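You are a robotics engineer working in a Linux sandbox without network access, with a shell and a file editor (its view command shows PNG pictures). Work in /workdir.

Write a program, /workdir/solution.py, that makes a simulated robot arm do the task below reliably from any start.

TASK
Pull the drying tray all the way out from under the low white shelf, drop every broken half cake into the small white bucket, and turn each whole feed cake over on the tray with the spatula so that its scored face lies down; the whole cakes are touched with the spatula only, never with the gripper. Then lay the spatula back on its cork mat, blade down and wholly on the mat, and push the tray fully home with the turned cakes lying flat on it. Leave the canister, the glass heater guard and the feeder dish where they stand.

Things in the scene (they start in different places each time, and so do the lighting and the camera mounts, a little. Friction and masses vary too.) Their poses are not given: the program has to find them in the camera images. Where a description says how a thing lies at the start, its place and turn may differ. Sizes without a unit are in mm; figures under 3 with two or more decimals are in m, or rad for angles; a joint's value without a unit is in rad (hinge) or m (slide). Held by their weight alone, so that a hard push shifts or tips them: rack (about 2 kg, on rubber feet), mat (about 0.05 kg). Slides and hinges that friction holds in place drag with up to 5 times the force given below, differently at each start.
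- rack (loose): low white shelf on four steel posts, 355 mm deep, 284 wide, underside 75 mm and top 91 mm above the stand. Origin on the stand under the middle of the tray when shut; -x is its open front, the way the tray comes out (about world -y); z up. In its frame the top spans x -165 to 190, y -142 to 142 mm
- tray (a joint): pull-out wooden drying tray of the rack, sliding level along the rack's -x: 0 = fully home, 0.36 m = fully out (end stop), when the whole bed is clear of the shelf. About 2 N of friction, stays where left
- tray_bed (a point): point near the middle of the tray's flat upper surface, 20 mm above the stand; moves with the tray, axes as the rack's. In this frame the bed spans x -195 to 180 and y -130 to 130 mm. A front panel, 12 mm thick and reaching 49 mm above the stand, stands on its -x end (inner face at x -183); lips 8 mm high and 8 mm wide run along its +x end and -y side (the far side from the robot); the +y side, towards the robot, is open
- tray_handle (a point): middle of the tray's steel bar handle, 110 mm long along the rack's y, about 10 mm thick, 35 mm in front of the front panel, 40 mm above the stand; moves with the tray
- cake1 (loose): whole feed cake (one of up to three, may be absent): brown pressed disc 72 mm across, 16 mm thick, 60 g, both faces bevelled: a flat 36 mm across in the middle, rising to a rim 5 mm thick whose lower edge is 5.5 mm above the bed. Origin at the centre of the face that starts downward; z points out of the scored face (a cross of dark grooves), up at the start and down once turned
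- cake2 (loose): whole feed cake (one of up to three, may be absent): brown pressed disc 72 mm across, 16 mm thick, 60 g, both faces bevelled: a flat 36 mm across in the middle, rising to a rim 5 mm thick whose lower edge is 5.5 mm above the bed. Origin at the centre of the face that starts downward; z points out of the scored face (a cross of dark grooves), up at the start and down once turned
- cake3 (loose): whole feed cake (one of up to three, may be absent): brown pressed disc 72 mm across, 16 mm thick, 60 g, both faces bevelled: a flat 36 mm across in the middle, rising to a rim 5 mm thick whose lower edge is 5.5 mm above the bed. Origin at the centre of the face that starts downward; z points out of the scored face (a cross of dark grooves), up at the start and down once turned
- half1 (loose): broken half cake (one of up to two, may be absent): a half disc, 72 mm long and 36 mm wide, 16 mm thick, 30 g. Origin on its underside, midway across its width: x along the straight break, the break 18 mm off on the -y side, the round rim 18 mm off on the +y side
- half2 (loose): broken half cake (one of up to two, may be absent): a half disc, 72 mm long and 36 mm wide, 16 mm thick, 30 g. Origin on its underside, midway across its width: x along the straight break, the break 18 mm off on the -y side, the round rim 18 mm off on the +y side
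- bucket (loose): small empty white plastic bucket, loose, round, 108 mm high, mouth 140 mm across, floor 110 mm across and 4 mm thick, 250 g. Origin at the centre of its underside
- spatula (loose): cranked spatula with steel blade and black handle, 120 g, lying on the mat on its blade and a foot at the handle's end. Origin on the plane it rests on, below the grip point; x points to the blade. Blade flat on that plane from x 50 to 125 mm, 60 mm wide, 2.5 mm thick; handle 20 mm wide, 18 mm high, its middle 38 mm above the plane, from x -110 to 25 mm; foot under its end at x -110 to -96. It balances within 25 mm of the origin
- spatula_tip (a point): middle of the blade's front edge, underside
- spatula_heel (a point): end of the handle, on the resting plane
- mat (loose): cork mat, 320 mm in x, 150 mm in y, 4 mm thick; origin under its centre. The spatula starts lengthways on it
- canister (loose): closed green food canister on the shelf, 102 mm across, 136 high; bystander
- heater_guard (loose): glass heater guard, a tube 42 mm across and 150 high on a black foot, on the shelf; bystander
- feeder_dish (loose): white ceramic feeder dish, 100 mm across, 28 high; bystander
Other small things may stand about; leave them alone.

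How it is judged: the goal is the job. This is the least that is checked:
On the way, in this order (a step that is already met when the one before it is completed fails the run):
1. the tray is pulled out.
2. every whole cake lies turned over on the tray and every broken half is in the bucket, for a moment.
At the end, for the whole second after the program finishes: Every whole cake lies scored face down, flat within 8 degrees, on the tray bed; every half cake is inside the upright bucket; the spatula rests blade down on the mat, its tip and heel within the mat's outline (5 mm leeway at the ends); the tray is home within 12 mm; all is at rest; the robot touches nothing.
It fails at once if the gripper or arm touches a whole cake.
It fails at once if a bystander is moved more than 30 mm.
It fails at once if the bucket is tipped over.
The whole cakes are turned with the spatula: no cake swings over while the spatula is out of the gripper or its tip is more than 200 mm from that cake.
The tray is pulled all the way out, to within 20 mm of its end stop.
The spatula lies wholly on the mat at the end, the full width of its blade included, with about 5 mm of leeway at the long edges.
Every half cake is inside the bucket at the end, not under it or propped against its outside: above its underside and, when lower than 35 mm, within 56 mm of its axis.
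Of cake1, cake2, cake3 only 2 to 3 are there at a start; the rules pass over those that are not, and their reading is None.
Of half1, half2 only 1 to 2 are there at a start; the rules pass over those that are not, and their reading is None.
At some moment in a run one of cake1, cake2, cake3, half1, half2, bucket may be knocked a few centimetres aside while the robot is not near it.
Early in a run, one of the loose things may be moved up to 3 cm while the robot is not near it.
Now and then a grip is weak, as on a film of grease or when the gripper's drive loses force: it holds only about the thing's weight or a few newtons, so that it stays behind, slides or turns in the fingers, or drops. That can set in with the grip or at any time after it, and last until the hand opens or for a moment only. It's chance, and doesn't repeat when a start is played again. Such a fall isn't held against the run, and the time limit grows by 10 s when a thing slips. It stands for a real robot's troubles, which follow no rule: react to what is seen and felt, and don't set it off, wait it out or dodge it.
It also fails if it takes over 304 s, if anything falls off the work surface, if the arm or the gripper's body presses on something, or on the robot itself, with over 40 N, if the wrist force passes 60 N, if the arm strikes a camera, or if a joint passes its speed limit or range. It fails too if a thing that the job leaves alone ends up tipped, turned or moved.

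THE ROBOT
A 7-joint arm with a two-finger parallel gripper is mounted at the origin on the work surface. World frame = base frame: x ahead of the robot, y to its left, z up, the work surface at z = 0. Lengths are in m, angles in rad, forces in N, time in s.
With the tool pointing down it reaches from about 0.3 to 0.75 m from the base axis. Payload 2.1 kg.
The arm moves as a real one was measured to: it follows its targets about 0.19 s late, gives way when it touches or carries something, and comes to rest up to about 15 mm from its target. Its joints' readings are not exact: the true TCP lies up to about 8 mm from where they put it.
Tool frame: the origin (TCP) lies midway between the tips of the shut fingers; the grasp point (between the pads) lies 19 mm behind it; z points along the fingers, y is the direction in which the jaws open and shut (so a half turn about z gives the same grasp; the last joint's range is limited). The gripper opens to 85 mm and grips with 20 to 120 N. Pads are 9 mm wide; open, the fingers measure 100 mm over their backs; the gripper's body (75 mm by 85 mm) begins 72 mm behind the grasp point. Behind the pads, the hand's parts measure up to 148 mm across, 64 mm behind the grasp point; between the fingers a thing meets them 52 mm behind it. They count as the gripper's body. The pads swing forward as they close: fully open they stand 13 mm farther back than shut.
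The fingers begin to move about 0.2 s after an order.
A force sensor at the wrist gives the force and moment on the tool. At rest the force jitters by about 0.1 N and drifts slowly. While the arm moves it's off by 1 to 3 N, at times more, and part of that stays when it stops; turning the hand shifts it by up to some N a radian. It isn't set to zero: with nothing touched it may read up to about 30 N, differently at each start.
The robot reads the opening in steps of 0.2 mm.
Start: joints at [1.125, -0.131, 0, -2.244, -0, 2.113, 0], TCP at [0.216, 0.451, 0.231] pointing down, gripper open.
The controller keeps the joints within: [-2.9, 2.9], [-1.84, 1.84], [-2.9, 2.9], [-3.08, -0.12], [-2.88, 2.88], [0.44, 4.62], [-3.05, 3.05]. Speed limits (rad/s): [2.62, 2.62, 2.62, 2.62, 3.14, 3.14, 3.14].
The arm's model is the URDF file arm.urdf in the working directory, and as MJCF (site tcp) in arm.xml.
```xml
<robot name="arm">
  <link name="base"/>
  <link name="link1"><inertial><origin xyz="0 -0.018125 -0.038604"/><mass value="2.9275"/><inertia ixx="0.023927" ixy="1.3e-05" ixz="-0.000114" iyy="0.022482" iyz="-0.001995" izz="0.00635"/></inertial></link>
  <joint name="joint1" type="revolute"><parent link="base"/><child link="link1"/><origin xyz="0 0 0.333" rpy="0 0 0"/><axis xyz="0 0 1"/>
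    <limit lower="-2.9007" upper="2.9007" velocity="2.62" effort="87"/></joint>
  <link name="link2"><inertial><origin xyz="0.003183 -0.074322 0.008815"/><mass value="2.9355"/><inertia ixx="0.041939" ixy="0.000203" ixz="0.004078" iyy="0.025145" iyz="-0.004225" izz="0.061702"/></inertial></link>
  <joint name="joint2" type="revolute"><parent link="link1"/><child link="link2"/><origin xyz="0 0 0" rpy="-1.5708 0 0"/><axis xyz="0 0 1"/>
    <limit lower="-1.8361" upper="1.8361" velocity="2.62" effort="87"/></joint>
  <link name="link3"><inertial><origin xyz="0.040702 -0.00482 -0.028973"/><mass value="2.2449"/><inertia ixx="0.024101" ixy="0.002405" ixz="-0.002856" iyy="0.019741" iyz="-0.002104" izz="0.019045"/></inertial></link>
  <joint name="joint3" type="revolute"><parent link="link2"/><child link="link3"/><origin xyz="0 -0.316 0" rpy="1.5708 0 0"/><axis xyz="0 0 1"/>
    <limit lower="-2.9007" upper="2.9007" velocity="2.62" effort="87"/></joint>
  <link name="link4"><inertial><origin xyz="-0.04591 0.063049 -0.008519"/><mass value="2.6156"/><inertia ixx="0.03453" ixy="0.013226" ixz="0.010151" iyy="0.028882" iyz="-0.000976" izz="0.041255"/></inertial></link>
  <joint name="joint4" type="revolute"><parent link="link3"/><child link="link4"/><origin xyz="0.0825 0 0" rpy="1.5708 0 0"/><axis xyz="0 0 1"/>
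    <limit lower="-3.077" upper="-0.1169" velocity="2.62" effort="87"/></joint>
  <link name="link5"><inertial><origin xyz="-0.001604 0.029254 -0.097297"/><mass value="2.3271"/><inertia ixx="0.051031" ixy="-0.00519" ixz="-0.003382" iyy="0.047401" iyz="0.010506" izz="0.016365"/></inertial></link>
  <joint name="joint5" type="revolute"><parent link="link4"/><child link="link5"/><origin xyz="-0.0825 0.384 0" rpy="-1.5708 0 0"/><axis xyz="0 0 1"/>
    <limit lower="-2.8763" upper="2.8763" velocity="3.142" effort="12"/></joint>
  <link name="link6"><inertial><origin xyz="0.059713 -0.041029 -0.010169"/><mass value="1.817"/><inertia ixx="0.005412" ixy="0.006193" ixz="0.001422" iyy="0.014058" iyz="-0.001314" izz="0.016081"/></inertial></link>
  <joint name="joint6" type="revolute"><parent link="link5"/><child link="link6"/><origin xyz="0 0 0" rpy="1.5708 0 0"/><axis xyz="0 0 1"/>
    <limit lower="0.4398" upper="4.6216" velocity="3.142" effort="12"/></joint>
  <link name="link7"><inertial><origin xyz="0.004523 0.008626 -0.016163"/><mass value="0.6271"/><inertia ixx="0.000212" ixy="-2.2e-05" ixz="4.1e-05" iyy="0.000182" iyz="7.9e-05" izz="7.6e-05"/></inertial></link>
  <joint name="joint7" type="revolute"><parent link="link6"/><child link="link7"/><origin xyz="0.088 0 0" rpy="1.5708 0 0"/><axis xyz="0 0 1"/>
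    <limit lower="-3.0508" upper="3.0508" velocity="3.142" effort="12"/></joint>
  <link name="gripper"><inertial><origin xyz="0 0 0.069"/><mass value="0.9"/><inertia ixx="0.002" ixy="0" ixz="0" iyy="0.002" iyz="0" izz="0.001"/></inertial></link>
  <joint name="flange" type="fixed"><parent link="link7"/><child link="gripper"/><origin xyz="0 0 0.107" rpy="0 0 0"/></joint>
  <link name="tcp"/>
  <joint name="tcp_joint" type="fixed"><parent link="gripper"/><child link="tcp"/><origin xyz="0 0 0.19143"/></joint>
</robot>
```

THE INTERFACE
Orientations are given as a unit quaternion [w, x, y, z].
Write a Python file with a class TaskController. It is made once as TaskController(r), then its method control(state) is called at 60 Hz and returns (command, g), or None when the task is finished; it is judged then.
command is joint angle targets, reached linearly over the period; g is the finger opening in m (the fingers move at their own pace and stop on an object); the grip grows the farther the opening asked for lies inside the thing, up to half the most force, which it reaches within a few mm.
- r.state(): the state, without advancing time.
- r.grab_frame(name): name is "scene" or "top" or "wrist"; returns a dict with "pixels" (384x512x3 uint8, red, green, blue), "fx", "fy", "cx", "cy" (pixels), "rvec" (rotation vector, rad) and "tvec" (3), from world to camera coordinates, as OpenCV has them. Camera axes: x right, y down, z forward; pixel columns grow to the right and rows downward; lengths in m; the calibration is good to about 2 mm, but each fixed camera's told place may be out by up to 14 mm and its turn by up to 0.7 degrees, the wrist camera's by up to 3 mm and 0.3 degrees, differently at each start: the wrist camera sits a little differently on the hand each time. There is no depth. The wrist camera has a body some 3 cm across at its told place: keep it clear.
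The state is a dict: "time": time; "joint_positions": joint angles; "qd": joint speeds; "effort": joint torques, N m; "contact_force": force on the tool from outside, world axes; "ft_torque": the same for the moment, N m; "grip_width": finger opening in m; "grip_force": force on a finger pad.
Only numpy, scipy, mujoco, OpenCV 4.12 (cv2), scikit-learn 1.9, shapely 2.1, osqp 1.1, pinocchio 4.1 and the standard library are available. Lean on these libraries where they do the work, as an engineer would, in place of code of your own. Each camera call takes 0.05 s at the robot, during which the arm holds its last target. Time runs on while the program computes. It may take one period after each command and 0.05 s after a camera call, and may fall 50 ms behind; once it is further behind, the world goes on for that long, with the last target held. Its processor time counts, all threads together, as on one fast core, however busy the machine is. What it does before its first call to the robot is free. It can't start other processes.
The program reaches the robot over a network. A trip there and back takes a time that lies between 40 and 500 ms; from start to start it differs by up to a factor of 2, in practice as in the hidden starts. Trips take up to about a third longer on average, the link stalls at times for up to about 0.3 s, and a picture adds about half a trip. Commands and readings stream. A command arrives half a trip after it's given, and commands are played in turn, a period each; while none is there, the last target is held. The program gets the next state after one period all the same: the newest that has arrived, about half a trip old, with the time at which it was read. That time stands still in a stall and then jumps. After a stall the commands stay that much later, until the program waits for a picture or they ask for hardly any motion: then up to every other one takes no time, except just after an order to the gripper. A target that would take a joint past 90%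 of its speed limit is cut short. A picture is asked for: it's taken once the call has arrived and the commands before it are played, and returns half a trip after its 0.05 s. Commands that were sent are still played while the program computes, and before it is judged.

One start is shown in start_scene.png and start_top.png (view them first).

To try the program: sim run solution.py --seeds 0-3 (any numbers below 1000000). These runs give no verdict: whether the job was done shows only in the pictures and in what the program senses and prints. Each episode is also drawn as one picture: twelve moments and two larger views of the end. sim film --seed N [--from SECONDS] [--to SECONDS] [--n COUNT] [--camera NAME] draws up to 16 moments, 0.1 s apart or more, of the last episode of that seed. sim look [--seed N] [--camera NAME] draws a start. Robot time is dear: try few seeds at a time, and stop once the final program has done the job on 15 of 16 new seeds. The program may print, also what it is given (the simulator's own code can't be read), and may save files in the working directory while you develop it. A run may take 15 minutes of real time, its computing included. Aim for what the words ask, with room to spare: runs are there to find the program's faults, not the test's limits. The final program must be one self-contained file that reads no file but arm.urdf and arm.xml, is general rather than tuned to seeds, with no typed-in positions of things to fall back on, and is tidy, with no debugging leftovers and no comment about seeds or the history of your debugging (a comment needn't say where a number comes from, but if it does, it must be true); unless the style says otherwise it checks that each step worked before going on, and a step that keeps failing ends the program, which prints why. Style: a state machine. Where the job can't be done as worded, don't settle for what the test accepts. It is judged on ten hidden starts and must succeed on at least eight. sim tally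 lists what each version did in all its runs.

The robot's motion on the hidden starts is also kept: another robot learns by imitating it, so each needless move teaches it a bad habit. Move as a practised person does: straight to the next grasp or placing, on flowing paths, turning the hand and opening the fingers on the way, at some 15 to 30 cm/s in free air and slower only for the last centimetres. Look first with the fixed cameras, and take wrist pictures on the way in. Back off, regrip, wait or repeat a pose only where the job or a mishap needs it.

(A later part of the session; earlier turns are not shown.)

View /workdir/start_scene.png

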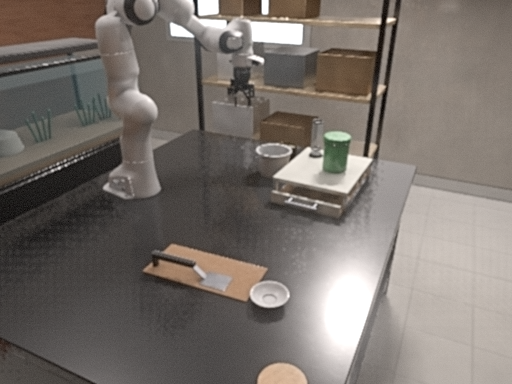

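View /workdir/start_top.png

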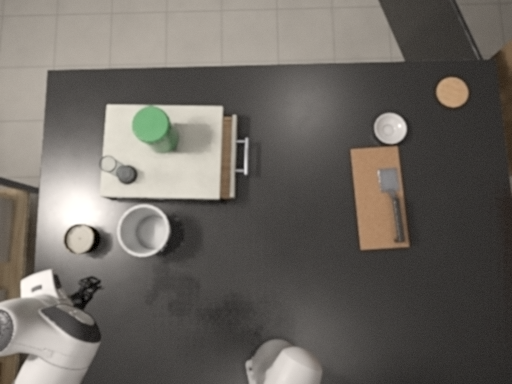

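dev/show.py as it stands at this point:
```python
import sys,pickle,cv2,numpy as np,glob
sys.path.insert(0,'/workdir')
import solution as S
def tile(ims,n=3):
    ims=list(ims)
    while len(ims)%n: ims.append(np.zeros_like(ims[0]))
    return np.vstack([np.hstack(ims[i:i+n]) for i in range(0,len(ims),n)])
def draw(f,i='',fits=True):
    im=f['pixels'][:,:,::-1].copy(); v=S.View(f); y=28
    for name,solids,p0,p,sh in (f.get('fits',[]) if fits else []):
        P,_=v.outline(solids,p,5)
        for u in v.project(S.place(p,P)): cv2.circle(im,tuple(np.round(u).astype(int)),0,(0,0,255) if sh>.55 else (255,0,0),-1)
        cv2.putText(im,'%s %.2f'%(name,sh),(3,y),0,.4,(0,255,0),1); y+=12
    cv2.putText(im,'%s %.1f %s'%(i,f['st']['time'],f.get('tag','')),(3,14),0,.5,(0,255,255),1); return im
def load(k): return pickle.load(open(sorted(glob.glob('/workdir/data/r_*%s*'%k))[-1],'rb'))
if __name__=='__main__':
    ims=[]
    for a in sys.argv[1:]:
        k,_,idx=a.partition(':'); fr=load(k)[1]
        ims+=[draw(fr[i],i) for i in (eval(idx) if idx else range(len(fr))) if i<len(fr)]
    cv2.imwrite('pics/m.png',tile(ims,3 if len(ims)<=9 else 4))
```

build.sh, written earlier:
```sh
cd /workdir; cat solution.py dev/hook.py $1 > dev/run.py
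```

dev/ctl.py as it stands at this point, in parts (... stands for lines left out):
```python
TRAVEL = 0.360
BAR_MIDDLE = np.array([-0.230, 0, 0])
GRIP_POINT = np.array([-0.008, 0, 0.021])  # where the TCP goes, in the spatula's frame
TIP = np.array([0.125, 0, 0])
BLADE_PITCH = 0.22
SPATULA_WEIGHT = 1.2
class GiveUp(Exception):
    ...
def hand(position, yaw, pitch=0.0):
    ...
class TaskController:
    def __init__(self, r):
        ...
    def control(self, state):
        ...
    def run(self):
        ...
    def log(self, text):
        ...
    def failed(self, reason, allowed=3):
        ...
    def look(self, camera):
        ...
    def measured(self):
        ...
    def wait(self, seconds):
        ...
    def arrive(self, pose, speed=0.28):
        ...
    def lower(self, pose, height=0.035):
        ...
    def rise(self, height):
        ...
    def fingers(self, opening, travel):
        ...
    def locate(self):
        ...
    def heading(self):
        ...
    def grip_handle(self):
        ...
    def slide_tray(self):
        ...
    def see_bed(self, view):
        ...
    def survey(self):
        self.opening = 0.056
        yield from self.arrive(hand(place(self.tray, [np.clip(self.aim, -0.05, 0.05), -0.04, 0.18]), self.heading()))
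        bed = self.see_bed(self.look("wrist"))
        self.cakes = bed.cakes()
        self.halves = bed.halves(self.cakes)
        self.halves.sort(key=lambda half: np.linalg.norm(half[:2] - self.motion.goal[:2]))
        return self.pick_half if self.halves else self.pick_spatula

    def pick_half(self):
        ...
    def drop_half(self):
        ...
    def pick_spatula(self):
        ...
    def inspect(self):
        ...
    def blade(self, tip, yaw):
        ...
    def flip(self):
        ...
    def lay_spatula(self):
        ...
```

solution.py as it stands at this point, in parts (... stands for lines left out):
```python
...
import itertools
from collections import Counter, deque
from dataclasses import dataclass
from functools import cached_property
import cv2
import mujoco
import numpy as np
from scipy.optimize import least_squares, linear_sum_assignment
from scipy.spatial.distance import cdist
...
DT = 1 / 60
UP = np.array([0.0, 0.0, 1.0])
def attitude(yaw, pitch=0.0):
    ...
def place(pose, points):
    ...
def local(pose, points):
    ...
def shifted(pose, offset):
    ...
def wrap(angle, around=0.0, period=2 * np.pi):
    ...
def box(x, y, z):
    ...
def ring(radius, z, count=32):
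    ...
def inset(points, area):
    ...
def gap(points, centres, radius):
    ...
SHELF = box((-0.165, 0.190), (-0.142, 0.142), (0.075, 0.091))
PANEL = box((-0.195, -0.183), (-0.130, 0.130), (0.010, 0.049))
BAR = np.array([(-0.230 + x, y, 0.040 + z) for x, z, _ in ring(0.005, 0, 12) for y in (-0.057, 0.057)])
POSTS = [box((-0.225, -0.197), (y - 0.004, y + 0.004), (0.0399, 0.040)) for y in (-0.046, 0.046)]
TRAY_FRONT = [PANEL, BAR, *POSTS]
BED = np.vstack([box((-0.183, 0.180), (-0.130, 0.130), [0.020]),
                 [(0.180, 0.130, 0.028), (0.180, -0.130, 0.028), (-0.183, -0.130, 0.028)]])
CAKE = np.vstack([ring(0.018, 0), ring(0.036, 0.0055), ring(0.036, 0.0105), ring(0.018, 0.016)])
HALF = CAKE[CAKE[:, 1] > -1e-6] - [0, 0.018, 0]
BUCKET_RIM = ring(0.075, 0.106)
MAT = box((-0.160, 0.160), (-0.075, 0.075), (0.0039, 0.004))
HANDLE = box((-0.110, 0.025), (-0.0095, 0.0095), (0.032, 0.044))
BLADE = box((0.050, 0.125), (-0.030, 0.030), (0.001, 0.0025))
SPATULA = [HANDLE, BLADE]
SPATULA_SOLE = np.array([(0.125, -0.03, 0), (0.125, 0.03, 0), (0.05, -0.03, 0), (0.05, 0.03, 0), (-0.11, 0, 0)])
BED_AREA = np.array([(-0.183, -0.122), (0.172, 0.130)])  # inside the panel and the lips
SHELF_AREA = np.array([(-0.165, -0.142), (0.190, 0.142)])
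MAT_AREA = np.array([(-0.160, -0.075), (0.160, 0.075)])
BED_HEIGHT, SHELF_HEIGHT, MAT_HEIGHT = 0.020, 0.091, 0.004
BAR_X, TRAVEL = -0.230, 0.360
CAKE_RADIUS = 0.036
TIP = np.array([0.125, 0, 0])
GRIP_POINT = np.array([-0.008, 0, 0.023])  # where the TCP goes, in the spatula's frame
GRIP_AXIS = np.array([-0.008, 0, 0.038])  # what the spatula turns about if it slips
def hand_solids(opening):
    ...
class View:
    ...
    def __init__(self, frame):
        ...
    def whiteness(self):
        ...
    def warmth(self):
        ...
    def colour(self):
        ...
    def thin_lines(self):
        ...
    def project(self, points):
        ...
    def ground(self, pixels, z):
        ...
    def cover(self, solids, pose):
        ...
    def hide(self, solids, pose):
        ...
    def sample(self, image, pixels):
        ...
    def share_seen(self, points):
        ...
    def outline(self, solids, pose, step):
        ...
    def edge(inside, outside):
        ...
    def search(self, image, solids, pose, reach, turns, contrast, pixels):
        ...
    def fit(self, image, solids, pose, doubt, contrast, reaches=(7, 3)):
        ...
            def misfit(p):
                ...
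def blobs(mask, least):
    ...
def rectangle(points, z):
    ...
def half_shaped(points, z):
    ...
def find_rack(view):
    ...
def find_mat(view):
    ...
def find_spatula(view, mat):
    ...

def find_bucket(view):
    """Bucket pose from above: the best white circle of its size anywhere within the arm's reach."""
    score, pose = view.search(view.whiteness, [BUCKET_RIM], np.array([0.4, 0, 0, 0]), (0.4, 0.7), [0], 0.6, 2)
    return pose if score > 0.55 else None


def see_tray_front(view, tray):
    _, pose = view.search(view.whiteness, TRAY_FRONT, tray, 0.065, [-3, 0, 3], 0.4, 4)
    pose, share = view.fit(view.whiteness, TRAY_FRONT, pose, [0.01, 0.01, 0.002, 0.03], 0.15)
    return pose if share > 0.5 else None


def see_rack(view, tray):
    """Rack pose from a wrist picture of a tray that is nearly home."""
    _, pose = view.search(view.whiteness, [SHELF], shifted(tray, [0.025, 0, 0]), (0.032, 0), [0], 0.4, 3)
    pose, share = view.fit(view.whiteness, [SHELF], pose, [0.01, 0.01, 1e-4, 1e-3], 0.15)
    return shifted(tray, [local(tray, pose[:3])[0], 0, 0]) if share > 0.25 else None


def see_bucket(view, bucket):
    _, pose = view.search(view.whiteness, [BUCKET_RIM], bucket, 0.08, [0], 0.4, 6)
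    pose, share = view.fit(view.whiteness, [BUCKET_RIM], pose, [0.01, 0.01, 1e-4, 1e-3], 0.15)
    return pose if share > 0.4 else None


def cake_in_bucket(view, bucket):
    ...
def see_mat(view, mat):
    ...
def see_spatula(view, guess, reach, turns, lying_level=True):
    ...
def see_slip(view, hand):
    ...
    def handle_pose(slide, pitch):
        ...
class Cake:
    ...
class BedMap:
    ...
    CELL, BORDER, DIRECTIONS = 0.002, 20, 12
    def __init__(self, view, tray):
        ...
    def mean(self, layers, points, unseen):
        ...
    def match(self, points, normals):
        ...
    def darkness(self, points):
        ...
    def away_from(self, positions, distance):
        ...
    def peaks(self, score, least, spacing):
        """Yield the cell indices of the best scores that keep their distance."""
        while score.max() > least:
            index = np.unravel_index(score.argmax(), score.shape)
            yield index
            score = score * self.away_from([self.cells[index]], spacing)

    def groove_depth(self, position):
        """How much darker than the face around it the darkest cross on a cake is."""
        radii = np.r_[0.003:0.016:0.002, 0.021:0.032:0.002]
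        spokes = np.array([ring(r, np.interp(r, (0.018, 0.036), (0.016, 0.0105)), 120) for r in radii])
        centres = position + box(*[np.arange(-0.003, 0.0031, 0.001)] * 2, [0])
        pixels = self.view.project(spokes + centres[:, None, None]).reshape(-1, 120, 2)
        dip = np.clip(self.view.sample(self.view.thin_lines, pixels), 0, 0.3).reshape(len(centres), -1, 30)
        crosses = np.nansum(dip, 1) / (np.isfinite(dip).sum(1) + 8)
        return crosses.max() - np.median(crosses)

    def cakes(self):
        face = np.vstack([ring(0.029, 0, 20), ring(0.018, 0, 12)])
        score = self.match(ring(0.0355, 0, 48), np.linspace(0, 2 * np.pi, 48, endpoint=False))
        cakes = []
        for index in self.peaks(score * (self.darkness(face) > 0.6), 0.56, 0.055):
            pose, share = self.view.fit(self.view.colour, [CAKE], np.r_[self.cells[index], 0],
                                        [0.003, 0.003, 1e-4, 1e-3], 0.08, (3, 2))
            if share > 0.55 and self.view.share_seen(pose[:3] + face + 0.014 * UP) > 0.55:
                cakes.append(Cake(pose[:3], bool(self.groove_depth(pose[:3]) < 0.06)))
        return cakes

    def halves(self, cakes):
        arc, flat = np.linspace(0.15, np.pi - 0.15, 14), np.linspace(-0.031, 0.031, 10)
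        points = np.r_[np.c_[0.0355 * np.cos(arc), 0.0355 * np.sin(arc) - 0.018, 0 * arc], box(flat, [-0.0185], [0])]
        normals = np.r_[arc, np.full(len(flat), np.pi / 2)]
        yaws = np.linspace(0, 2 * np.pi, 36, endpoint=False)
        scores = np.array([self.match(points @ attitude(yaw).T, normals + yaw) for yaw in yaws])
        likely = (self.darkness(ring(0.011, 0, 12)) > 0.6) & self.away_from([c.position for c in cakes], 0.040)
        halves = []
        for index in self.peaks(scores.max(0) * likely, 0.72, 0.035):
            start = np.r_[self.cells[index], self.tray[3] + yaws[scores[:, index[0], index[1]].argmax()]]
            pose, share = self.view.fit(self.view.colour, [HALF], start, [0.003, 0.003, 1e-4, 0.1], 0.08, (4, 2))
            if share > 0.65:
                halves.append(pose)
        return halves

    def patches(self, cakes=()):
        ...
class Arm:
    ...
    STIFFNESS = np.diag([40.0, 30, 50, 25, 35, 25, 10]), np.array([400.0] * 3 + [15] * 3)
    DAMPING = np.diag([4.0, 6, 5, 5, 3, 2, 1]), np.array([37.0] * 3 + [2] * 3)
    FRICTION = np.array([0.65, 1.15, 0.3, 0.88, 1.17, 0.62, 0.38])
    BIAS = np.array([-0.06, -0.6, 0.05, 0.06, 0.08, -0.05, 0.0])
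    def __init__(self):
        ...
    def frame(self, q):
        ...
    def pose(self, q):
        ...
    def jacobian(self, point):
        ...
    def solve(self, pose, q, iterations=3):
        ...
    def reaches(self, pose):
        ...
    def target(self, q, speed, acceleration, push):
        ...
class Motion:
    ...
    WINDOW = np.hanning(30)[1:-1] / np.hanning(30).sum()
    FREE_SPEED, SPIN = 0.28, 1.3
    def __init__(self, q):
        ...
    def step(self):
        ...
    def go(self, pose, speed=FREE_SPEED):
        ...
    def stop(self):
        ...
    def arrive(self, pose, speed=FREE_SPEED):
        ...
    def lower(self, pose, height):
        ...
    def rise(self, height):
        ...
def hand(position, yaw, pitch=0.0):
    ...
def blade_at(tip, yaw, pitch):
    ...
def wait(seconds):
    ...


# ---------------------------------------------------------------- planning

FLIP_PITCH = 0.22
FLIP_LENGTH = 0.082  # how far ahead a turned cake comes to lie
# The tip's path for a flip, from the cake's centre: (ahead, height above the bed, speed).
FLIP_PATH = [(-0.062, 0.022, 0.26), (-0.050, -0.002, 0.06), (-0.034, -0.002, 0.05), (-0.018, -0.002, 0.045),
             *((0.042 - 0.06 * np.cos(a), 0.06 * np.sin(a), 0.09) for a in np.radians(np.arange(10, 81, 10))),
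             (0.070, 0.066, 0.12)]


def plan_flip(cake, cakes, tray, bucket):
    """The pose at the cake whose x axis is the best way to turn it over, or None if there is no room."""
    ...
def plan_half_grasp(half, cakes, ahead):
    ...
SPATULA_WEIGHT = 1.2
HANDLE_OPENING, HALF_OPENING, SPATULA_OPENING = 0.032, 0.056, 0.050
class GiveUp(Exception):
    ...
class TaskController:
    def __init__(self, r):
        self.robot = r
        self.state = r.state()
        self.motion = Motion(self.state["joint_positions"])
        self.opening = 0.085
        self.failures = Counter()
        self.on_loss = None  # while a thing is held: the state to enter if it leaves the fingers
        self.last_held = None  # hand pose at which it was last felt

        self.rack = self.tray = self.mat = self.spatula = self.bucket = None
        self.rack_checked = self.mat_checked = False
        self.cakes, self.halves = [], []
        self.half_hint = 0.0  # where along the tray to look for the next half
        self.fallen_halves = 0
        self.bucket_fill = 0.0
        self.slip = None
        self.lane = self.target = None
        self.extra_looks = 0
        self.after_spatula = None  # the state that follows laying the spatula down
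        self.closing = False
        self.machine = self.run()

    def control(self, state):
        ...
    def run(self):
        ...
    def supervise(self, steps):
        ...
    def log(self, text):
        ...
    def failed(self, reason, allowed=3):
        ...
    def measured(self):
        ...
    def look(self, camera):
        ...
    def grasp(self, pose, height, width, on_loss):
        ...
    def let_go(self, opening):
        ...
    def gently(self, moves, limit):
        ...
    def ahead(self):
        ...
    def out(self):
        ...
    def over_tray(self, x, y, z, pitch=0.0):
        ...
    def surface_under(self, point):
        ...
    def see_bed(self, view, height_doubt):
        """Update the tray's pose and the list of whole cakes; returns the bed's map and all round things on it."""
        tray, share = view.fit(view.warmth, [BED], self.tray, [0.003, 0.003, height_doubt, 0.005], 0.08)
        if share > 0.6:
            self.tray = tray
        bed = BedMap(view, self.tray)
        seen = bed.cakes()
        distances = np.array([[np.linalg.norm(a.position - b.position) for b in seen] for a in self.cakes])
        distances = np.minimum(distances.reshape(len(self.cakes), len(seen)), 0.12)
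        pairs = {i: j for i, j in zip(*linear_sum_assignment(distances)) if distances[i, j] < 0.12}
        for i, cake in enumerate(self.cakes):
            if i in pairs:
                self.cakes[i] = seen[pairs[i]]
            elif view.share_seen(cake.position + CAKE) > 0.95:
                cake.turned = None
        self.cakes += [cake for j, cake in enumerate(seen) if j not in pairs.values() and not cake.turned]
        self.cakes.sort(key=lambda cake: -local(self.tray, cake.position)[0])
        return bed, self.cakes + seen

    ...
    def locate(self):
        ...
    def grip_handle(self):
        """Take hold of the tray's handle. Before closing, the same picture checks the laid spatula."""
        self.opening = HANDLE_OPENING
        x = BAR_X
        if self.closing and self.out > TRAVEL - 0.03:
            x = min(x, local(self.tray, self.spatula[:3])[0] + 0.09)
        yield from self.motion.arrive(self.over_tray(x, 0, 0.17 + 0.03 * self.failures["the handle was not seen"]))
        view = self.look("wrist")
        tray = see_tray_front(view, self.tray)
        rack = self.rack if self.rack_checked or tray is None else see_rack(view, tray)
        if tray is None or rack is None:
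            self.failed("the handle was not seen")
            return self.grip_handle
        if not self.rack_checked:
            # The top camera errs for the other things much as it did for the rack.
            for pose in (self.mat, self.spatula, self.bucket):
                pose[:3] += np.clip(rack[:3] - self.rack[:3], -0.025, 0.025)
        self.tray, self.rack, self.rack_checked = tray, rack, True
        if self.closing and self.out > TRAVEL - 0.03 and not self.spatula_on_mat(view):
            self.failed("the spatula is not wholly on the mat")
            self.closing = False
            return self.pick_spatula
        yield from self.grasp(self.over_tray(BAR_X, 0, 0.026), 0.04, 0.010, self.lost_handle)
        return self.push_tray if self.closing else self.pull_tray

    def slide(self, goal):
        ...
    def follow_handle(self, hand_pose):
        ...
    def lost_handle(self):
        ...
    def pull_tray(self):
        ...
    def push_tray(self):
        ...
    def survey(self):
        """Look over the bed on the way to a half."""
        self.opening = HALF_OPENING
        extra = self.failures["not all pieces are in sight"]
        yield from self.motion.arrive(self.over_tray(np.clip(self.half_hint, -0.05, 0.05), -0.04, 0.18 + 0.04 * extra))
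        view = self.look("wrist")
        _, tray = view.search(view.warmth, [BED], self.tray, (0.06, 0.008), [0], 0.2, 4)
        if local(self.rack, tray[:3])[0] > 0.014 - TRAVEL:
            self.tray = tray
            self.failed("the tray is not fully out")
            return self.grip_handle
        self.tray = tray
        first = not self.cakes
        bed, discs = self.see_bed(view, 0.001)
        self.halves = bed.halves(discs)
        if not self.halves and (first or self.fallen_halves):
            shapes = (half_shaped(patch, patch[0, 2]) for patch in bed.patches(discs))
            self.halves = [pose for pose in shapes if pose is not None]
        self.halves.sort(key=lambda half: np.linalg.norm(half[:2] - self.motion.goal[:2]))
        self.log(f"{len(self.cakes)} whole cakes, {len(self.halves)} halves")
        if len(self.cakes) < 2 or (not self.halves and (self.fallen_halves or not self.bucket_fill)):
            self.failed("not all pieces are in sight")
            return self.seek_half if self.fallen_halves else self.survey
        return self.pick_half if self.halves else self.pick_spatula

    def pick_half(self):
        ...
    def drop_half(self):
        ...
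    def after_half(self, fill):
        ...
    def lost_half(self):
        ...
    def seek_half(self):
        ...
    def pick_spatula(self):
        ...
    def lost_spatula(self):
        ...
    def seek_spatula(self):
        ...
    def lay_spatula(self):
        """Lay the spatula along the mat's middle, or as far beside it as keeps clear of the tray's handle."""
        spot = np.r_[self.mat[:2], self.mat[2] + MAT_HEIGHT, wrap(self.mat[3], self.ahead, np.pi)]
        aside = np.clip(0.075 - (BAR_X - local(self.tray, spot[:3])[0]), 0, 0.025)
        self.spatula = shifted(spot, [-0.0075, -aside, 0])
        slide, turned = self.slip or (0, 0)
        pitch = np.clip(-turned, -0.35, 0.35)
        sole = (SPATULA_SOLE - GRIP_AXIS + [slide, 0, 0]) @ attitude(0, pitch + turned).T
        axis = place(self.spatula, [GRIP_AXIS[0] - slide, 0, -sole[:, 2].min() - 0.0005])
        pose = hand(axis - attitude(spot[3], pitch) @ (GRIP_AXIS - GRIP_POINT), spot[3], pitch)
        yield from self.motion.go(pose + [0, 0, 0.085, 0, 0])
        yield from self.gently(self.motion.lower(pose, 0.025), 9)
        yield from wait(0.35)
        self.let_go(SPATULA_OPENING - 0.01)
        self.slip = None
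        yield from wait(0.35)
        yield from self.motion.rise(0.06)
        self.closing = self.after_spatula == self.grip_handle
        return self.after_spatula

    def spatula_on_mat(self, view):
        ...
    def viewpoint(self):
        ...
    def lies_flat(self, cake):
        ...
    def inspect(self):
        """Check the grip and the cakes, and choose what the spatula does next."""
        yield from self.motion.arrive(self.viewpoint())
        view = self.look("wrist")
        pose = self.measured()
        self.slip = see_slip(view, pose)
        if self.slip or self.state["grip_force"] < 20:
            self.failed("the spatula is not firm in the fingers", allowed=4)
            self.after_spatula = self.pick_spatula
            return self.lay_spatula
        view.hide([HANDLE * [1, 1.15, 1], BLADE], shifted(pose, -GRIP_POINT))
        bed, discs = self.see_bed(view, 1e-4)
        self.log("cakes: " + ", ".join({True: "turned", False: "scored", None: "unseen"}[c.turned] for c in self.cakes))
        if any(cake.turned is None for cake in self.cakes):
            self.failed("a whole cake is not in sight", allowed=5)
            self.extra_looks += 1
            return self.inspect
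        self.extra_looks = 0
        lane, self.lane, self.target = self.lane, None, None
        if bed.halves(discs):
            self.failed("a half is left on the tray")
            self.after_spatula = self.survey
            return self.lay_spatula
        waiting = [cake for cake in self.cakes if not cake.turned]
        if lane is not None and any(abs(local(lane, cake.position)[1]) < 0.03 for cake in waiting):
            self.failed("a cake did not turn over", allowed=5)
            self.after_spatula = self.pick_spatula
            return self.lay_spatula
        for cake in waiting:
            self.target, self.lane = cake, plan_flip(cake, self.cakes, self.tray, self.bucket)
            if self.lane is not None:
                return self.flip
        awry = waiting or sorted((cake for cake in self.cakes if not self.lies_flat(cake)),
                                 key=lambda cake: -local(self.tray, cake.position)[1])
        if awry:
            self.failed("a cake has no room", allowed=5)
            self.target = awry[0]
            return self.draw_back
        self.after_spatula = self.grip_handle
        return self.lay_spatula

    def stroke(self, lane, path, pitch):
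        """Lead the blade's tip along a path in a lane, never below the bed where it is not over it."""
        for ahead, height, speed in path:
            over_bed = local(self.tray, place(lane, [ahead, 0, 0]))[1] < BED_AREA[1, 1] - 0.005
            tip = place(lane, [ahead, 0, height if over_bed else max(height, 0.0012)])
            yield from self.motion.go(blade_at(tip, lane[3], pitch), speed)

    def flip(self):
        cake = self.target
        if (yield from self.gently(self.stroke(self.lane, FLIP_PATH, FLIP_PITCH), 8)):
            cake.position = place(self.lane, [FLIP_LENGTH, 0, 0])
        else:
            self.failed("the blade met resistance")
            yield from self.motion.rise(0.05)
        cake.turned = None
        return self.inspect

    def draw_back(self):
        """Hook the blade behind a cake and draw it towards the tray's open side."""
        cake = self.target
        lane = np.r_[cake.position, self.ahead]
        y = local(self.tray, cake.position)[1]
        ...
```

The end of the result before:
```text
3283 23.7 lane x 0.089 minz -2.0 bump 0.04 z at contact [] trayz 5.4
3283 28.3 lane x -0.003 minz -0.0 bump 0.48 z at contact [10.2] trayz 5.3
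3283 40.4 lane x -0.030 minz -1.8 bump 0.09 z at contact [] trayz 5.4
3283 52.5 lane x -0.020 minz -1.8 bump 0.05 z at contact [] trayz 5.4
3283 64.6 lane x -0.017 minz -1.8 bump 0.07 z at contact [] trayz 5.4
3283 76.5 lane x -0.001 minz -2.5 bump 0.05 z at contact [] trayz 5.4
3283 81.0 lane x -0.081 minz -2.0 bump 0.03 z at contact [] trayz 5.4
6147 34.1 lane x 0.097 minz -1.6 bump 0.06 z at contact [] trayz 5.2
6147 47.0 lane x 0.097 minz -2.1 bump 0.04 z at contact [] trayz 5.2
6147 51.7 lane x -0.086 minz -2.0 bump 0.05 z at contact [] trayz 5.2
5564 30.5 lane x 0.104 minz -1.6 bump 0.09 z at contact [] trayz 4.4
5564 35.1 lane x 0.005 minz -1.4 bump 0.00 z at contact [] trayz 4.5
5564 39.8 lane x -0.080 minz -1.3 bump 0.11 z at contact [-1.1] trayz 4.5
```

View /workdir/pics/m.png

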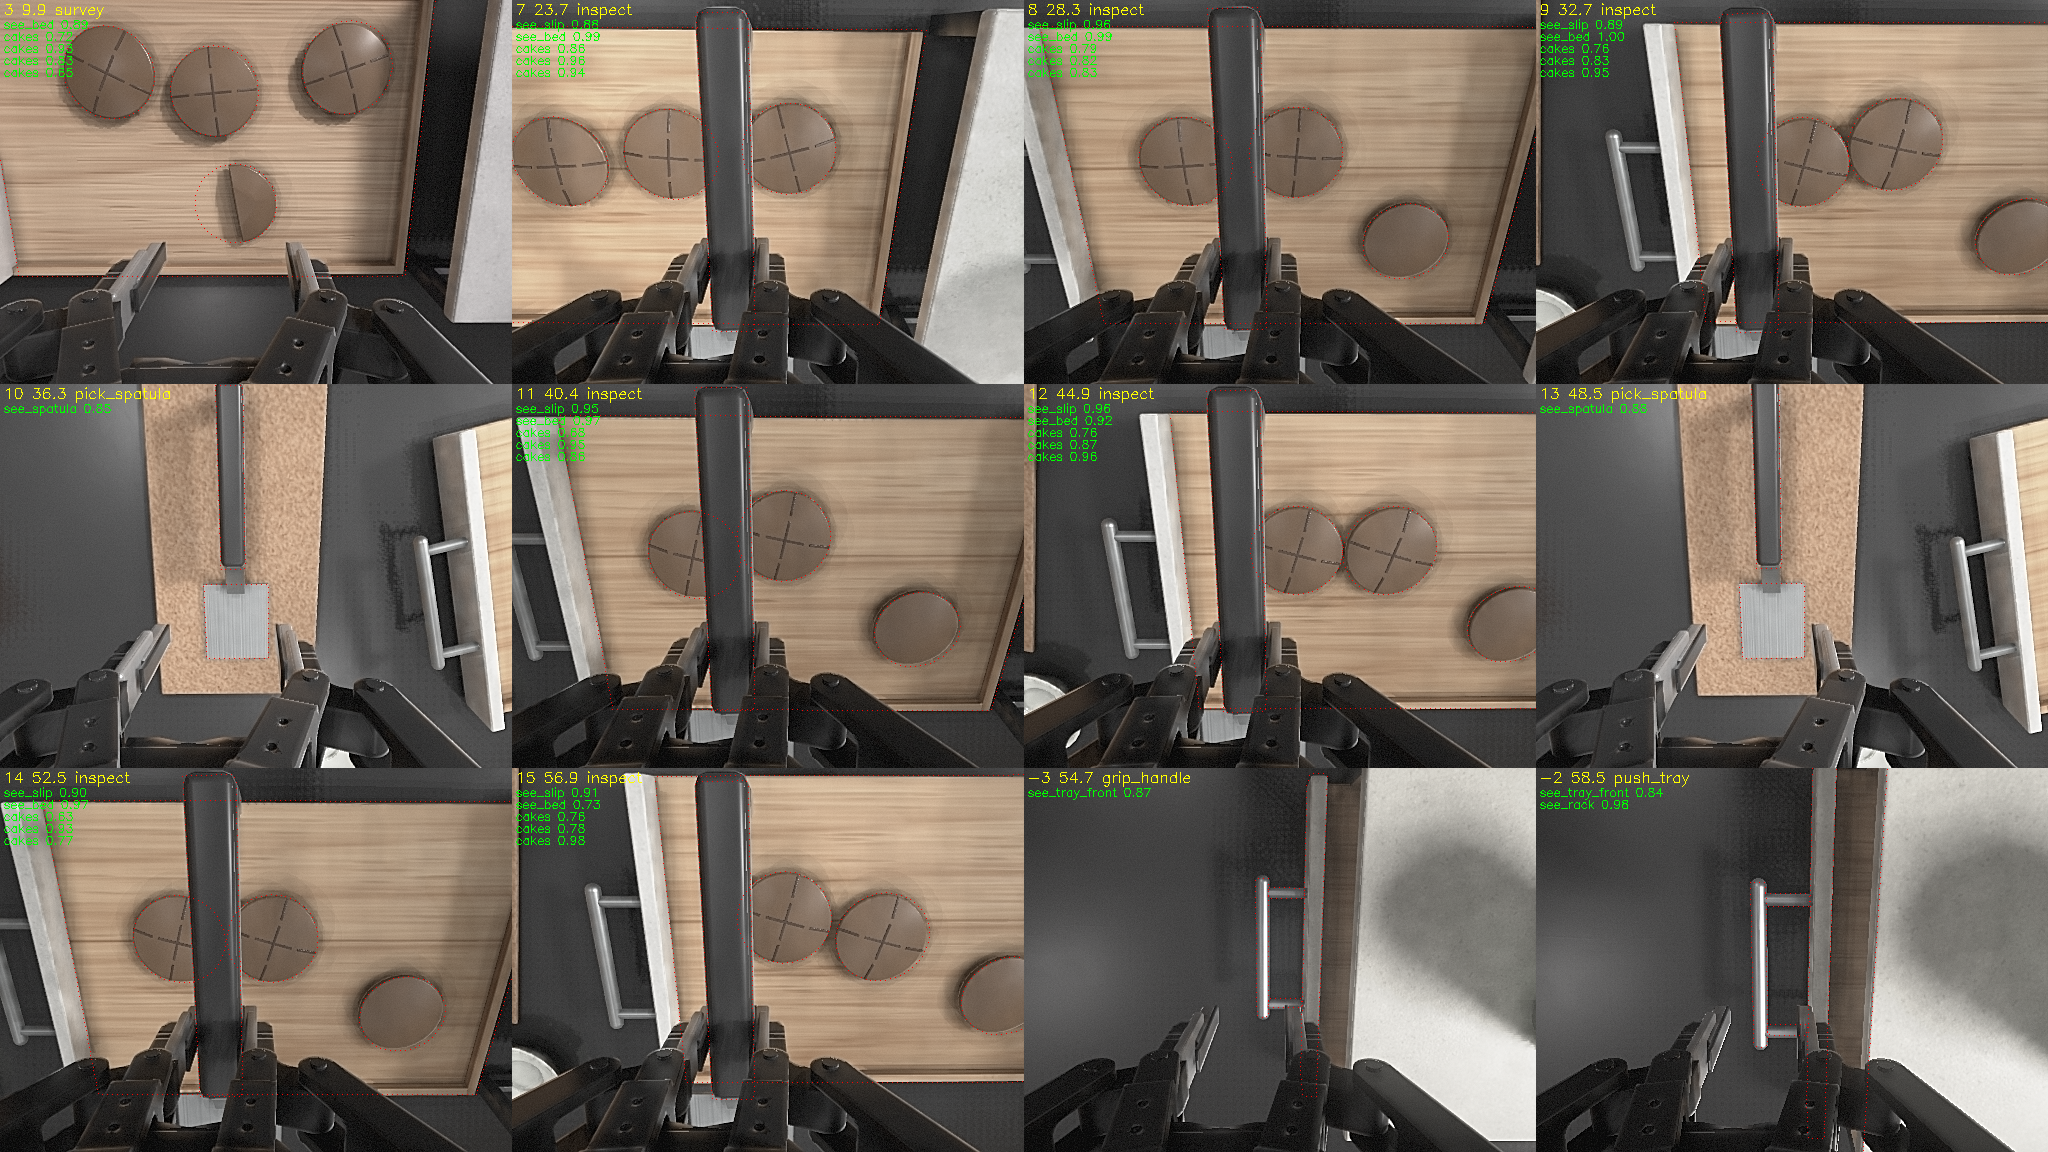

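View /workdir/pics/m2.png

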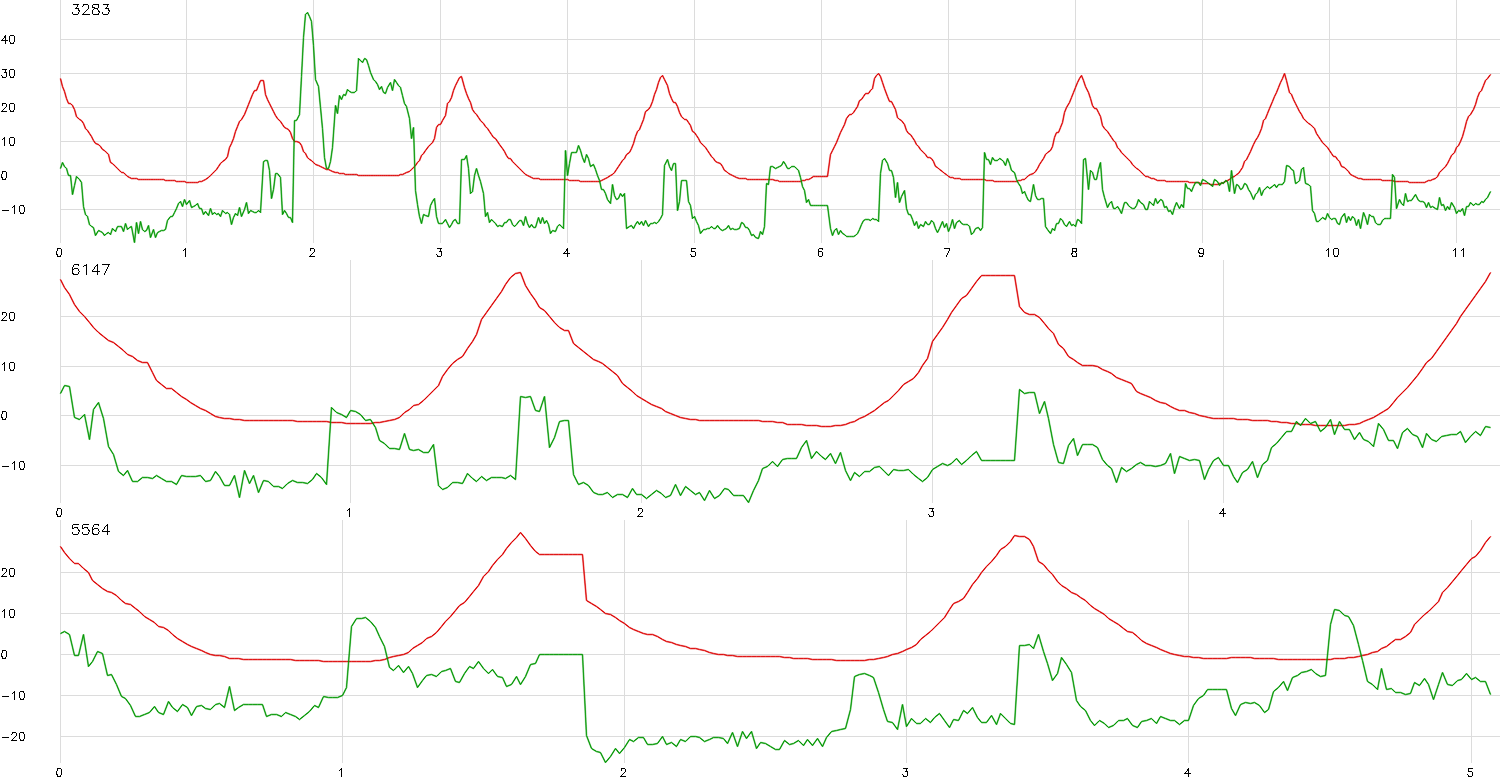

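```bash
cd /workdir; python - <<'E'
s=open('solution.py').read()
def rep(a,b,new):
    global s
    i=s.index(a); j=s.index(b,i); s=s[:i]+new+s[j:]
def sub(a,b):
    global s
    assert s.count(a)==1,(a,s.count(a)); s=s.replace(a,b)
rep('def see_rack','def see_bucket','''def see_rack(view, tray):
    """Rack pose from a wrist picture of a tray that is nearly home: the shelf's edge shows against the bed."""
    _, pose = view.search(-view.warmth, [SHELF], shifted(tray, [0.025, 0, 0]), (0.035, 0), [0], 0.15, 3)
    pose, share = view.fit(-view.warmth, [SHELF], pose, [0.01, 1e-3, 1e-4, 1e-3], 0.05)
    return shifted(tray, [local(tray, pose[:3])[0], 0, 0]) if share > 0.25 else None


''')
rep('    def groove_depth','    def cakes(self)','''    def groove_depth(self, position):
        """How much darker than the face round it the fainter line of the best cross on a cake is."""
        radii = np.r_[0.003:0.016:0.002, 0.021:0.032:0.002]
        spokes = np.array([ring(r, np.interp(r, (0.018, 0.036), (0.016, 0.0105)), 120) for r in radii])
        centres = position + box(*[np.arange(-0.003, 0.0031, 0.001)] * 2, [0])
        pixels = self.view.project(spokes + centres[:, None, None]).reshape(-1, 120, 2)
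        dip = np.clip(self.view.sample(self.view.thin_lines, pixels), 0, 0.3).reshape(len(centres), -1, 60)
        lines = np.nansum(dip, 1) / (np.isfinite(dip).sum(1) + 2)
        return np.minimum(lines[:, :30], lines[:, 30:]).max() - np.median(lines)

''')
sub("FLIP_PATH = [(-0.062, 0.022, 0.26), (-0.050, -0.002, 0.06), (-0.034, -0.002, 0.05), (-0.018, -0.002, 0.045),",
    "FLIP_PATH = [(-0.072, 0.034, 0.26), (-0.066, 0.008, 0.10), (-0.054, 0, 0.05), (-0.034, 0, 0.06), (-0.018, 0, 0.045),")
rep('    def stroke(','    def flip(','''    def stroke(self, lane, path, pitch):
        """Lead the blade's tip along a path in a lane, pressing it on the bed where the path runs at height 0.

        The lowest that the tip gets tells where the bed really is, for the next stroke.
        """
        lowest = np.inf
        for ahead, height, speed in path:
            over_bed = local(self.tray, place(lane, [ahead, 0, 0]))[1] < BED_AREA[1, 1] - 0.005
            if height == 0:
                height = -self.press if over_bed else 0.001
            for _ in self.motion.go(blade_at(place(lane, [ahead, 0, self.bed_error + height]), lane[3], pitch), speed):
                lowest = min(lowest, place(self.measured(), TIP - GRIP_POINT)[2] - lane[2])
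                yield
        if pitch == FLIP_PITCH:
            self.log(f"touch {lowest*1e3:.1f} asked {(self.bed_error-self.press)*1e3:.1f}")

''')
sub("        self.slip = None\n        self.lane","        self.bed_error, self.press = -0.003, 0.005\n        self.slip = None\n        self.lane")
open('solution.py','w').write(s)
E
cat > dev/replay.py <<'E'
import sys; sys.path.insert(0,'dev')
from show import *
from solution import *
A=Arm(); np.set_printoptions(precision=3,suppress=True,linewidth=200,legacy='1.25')
def wview(f):
    v=View(f); h=A.pose(f['st']['joint_positions']); v.hide(hand_solids(f['st']['grip_width']),h); return v,h
if __name__=='__main__':
  for fn in sorted(glob.glob('data/r_*')):
    fr=pickle.load(open(fn,'rb'))[1]; k=fn[-8:-4]
    if len(sys.argv)>1 and k not in sys.argv[1:]: continue
    for i,f in enumerate(fr):
        if f['name']!='wrist': continue
        v,h=wview(f); F={x[0]:x for x in f['fits']}
        if 'see_rack' in F:
            t=F['see_tray_front'][3]; r=see_rack(v,t); print(k,i,'open',None if r is None else local(t,r[:3])[0].round(4),'was',local(t,F['see_rack'][3][:3])[0].round(4))
        if 'see_bed' not in F: continue
        if f['tag']=='inspect': v.hide([HANDLE*[1,1.15,1],BLADE],shifted(h,-GRIP_POINT))
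        b=BedMap(v,F['see_bed'][3]); face=np.vstack([ring(0.029,0,20),ring(0.018,0,12)])
        sc=b.match(ring(0.0355,0,48),np.linspace(0,2*np.pi,48,endpoint=False)); dk=b.darkness(face); o=[]
        for ix in b.peaks(sc*(dk>.5),.5,.055):
            p,sh=v.fit(v.colour,[CAKE],np.r_[b.cells[ix],0],[.003,.003,1e-4,1e-3],.08,(3,2))
            o.append('[s%.2f d%.2f f%.2f v%.2f g%.3f]'%(sc[ix],dk[ix],sh,v.share_seen(p[:3]+face+.014*UP),b.groove_depth(p[:3])))
        print(k,i,f['tag'][:4],*o)
E
python dev/replay.py
```

```text
5542 1 open 0.0205 was 0.025
5542 3 surv [s0.90 d0.91 f0.72 v1.00 g0.178] [s0.88 d1.00 f0.93 v1.00 g0.196] [s0.83 d1.00 f0.83 v1.00 g0.172] [s0.58 d0.78 f0.65 v1.00 g0.013]
5542 4 surv [s0.88 d0.94 f0.81 v1.00 g0.179] [s0.82 d1.00 f0.91 v1.00 g0.191] [s0.80 d1.00 f0.83 v1.00 g0.168] [s0.52 d0.72 f0.54 v1.00 g0.012]
5542 5 surv [s0.86 d1.00 f0.86 v1.00 g0.161] [s0.86 d0.94 f0.79 v1.00 g0.174] [s0.83 d1.00 f0.91 v1.00 g0.174]
5542 6 surv [s0.85 d0.94 f0.85 v1.00 g0.162] [s0.81 d1.00 f0.94 v1.00 g0.157] [s0.79 d1.00 f0.96 v1.00 g0.167] [s0.53 d0.81 f0.55 v1.00 g0.010]
5564 1 open 0.0152 was 0.0194
5564 3 surv [s0.97 d0.84 f0.71 v1.00 g0.161] [s0.88 d0.88 f0.90 v1.00 g0.154] [s0.81 d1.00 f0.89 v1.00 g0.141] [s0.52 d0.75 f0.50 v1.00 g0.021]
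5564 6 surv [s0.93 d0.94 f0.92 v1.00 g0.156] [s0.80 d1.00 f0.80 v1.00 g0.195] [s0.74 d1.00 f0.90 v1.00 g0.172] [s0.51 d0.59 f0.51 v1.00 g0.010]
5564 10 insp [s0.89 d1.00 f0.91 v1.00 g0.203] [s0.84 d0.81 f0.92 v0.84 g0.164] [s0.79 d0.99 f0.73 v0.84 g0.157]
5564 11 insp [s0.97 d0.78 f0.63 v1.00 g0.005] [s0.78 d0.99 f0.90 v0.84 g0.175] [s0.76 d0.89 f0.74 v0.78 g0.163]
5564 12 insp [s0.92 d0.81 f0.66 v1.00 g0.007] [s0.89 d0.82 f0.81 v0.84 g0.004] [s0.80 d0.84 f0.83 v0.78 g0.155]
5564 13 insp [s0.98 d0.78 f0.78 v1.00 g0.004] [s0.94 d0.72 f0.71 v0.97 g0.011]
5564 15 open 0.0011 was 0.006
5564 17 open 0.0009 was 0.0057
6147 1 open 0.0183 was 0.0183
6147 3 surv [s0.91 d1.00 f0.93 v1.00 g0.178] [s0.86 d1.00 f0.94 v1.00 g0.146] [s0.56 d0.66 f0.57 v0.94 g0.010] [s0.50 d0.75 f0.45 v1.00 g0.017]
6147 6 surv [s0.87 d1.00 f0.97 v1.00 g0.190] [s0.84 d1.00 f0.85 v1.00 g0.169]
6147 10 insp [s0.85 d0.99 f0.95 v0.88 g0.171] [s0.73 d0.99 f0.94 v0.84 g0.197]
6147 11 insp [s0.93 d1.00 f0.73 v1.00 g0.185] [s0.85 d0.99 f1.00 v0.84 g0.205]
6147 13 insp [s0.85 d0.99 f0.93 v0.84 g0.188] [s0.77 d0.99 f0.94 v0.84 g0.183]
6147 14 insp [s0.93 d1.00 f0.66 v1.00 g0.004] [s0.84 d0.99 f0.98 v0.88 g0.193]
6147 15 insp [s0.94 d1.00 f0.65 v1.00 g0.005]
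6147 17 open 0.0009 was 0.001
3283 1 open 0.0069 was 0.0069
3283 3 surv [s0.89 d0.88 f0.87 v1.00 g0.157] [s0.84 d1.00 f0.79 v1.00 g0.201] [s0.80 d1.00 f0.94 v1.00 g0.193]
3283 7 insp [s0.83 d1.00 f0.86 v1.00 g0.182] [s0.78 d0.99 f0.96 v0.88 g0.213] [s0.77 d0.99 f0.94 v0.84 g0.161]
3283 8 insp [s0.94 d1.00 f0.79 v1.00 g0.004] [s0.82 d0.99 f0.82 v0.91 g0.177] [s0.74 d0.98 f0.83 v0.72 g0.178]
3283 9 insp [s0.91 d0.94 f0.76 v1.00 g0.174] [s0.86 d0.99 f0.83 v0.84 g0.004] [s0.76 d0.98 f0.95 v0.69 g0.176]
3283 11 insp [s0.96 d0.97 f0.68 v1.00 g0.004] [s0.77 d0.96 f0.95 v0.56 g0.185] [s0.68 d0.99 f0.86 v0.84 g0.158]
3283 12 insp [s0.92 d0.94 f0.76 v1.00 g0.211] [s0.84 d0.99 f0.87 v0.75 g0.005] [s0.80 d0.98 f0.96 v0.81 g0.177]
3283 14 insp [s0.91 d1.00 f0.63 v1.00 g0.004] [s0.78 d0.96 f0.93 v0.59 g0.186] [s0.71 d0.99 f0.77 v0.84 g0.186]
3283 15 insp [s0.89 d0.97 f0.76 v1.00 g0.205] [s0.80 d0.98 f0.78 v0.62 g0.003] [s0.77 d0.94 f0.98 v0.78 g0.182]
3283 17 insp [s0.96 d1.00 f0.71 v1.00 g0.004] [s0.81 d0.98 f0.93 v0.69 g0.202] [s0.67 d0.99 f0.82 v0.84 g0.184]
3283 18 insp [s0.95 d0.94 f0.66 v1.00 g0.195] [s0.80 d0.97 f0.88 v0.62 g0.003] [s0.67 d0.98 f0.92 v0.78 g0.159]
3283 20 insp [s0.91 d1.00 f0.70 v1.00 g0.004] [s0.82 d0.98 f0.95 v0.69 g0.182] [s0.70 d0.98 f0.82 v0.78 g0.164]
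3283 21 insp [s0.84 d0.97 f0.83 v1.00 g0.183] [s0.78 d1.00 f0.88 v0.94 g0.006] [s0.66 d0.92 f0.86 v0.38 g0.006]
3283 22 insp [s0.87 d1.00 f0.74 v1.00 g0.004] [s0.86 d1.00 f0.65 v1.00 g0.011]
3283 24 open 0.0008 was 0.0058
```

```bash
cd /workdir; cat > dev/ed.py <<'E'
s=open('/workdir/solution.py').read()
def rep(a,b,new):
    global s
    i=s.index(a); j=s.index(b,i); s=s[:i]+new+s[j:]
def sub(a,b,n=1):
    global s
    assert s.count(a)==n,(a,s.count(a)); s=s.replace(a,b)
def save(): open('/workdir/solution.py','w').write(s)
E
python - <<'E'
import sys; sys.path.insert(0,'dev')
from ed import *
sub("> 0.6), 0.56, 0.055)","> 0.55), 0.62, 0.055)")
sub("if share > 0.55 and self.view.share_seen(pose[:3] + face + 0.014 * UP) > 0.55:","if share > 0.5 and self.view.share_seen(pose[:3] + face + 0.014 * UP) > 0.55:")
sub("""            if share > 0.65:
                halves.append(pose)""","""            other_side = box((-0.012, -0.004, 0.004, 0.012), (-0.038, -0.043, -0.048), [0]) @ attitude(pose[3]).T
            other_side = np.clip(other_side @ attitude(self.tray[3]), -0.04, 0.04)
            beside_cake = gap([place(pose, [0, -0.043, 0])], [c.position for c in cakes], CAKE_RADIUS) < 0.01
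            if share > 0.65 and (beside_cake or self.darkness(other_side)[index] < 0.6):
                halves.append(pose)""")
sub("returns the bed's map and all round things on it.","returns the bed's map.")
sub("return bed, self.cakes + seen","return bed")
sub("bed, discs = self.see_bed","bed = self.see_bed",2)
sub("(discs)","(self.cakes)",3)
save()
E
sh dev/build.sh; sim run dev/run.py --seeds 6,7,10,11
```

```text
seed 6: ran (51.83 s, 0.68 s of it while the program computed)
  peaks (forces smoothed over 0.04 s; joint_speed as a share of its limit): {'wrist_N': 12.51, 'joint_speed': 0.33}
  printed:
       9.9 s  3 whole cakes, 1 halves
      24.9 s  cakes: scored, scored, scored
      28.5 s  touch -4.8 asked -8.0
      29.9 s  cakes: turned, scored, scored
      33.4 s  touch -4.5 asked -8.0
      34.7 s  cakes: turned, turned, scored
      38.3 s  touch -4.6 asked -8.0
      39.8 s  cakes: turned, turned, turned
      44.0 s  the spatula lies 41 mm inside the mat's edge
      50.1 s  the tray stands 1 mm out
      50.1 s  the job is done
    saved data/r_06074322_5542.pkl
seed 7: ran (61.48 s, 1.03 s of it while the program computed)
  peaks (forces smoothed over 0.04 s; joint_speed as a share of its limit): {'wrist_N': 11.17, 'joint_speed': 0.32}
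  printed:
       9.4 s  3 whole cakes, 1 halves
      23.8 s  cakes: scored, scored, scored
      27.4 s  touch -6.0 asked -8.0
      28.6 s  cakes: turned, scored, scored
      32.2 s  touch -6.0 asked -8.0
      33.4 s  cakes: turned, scored, scored
      33.4 s  a cake did not turn over
      41.0 s  cakes: turned, scored, scored
      44.5 s  touch -6.7 asked -8.0
      45.8 s  cakes: turned, turned, scored
      49.4 s  touch -6.5 asked -8.0
      50.6 s  cakes: turned, turned, turned
      54.2 s  the spatula lies 40 mm inside the mat's edge
      59.8 s  the tray stands 1 mm out
      59.8 s  the job is done
    saved data/r_06074338_3283.pkl
seed 10: ran (57.59 s, 0.69 s of it while the program computed)
  peaks (forces smoothed over 0.04 s; joint_speed as a share of its limit): {'wrist_N': 9.52, 'joint_speed': 0.33}
  printed:
      10.0 s  2 whole cakes, 2 halves
      12.6 s  the grip was lost
      14.0 s  2 whole cakes, 2 halves
      22.4 s  2 whole cakes, 1 halves
      36.3 s  cakes: scored, scored
      39.9 s  touch -4.9 asked -8.0
      41.1 s  cakes: turned, scored
      44.8 s  touch -4.7 asked -8.0
      46.0 s  cakes: turned, turned
      50.1 s  the spatula lies 13 mm inside the mat's edge
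      55.9 s  the tray stands 1 mm out
      55.9 s  the job is done
    saved data/r_06074341_8219.pkl
seed 11: ran (59.54 s, 0.86 s of it while the program computed)
  peaks (forces smoothed over 0.04 s; joint_speed as a share of its limit): {'wrist_N': 9.59, 'joint_speed': 0.33}
  printed:
       9.9 s  3 whole cakes, 2 halves
      19.2 s  3 whole cakes, 1 halves
      33.7 s  cakes: scored, scored, scored
      37.3 s  touch -5.6 asked -8.0
      38.7 s  cakes: turned, scored, scored
      42.4 s  touch -5.4 asked -8.0
      43.6 s  cakes: turned, turned, scored
      47.2 s  touch -5.5 asked -8.0
      48.6 s  cakes: turned, turned, turned
      51.9 s  the spatula lies 41 mm inside the mat's edge
      57.8 s  the tray stands 1 mm out
      57.8 s  the job is done
    saved data/r_06074344_6950.pkl
seed 6 drawn, picture: /workdir/pics/film_24_6.png
seed 7 drawn, picture: /workdir/pics/film_24_7.png
seed 10 drawn, picture: /workdir/pics/film_24_10.png
seed 11 drawn, picture: /workdir/pics/film_24_11.png
4 run
```

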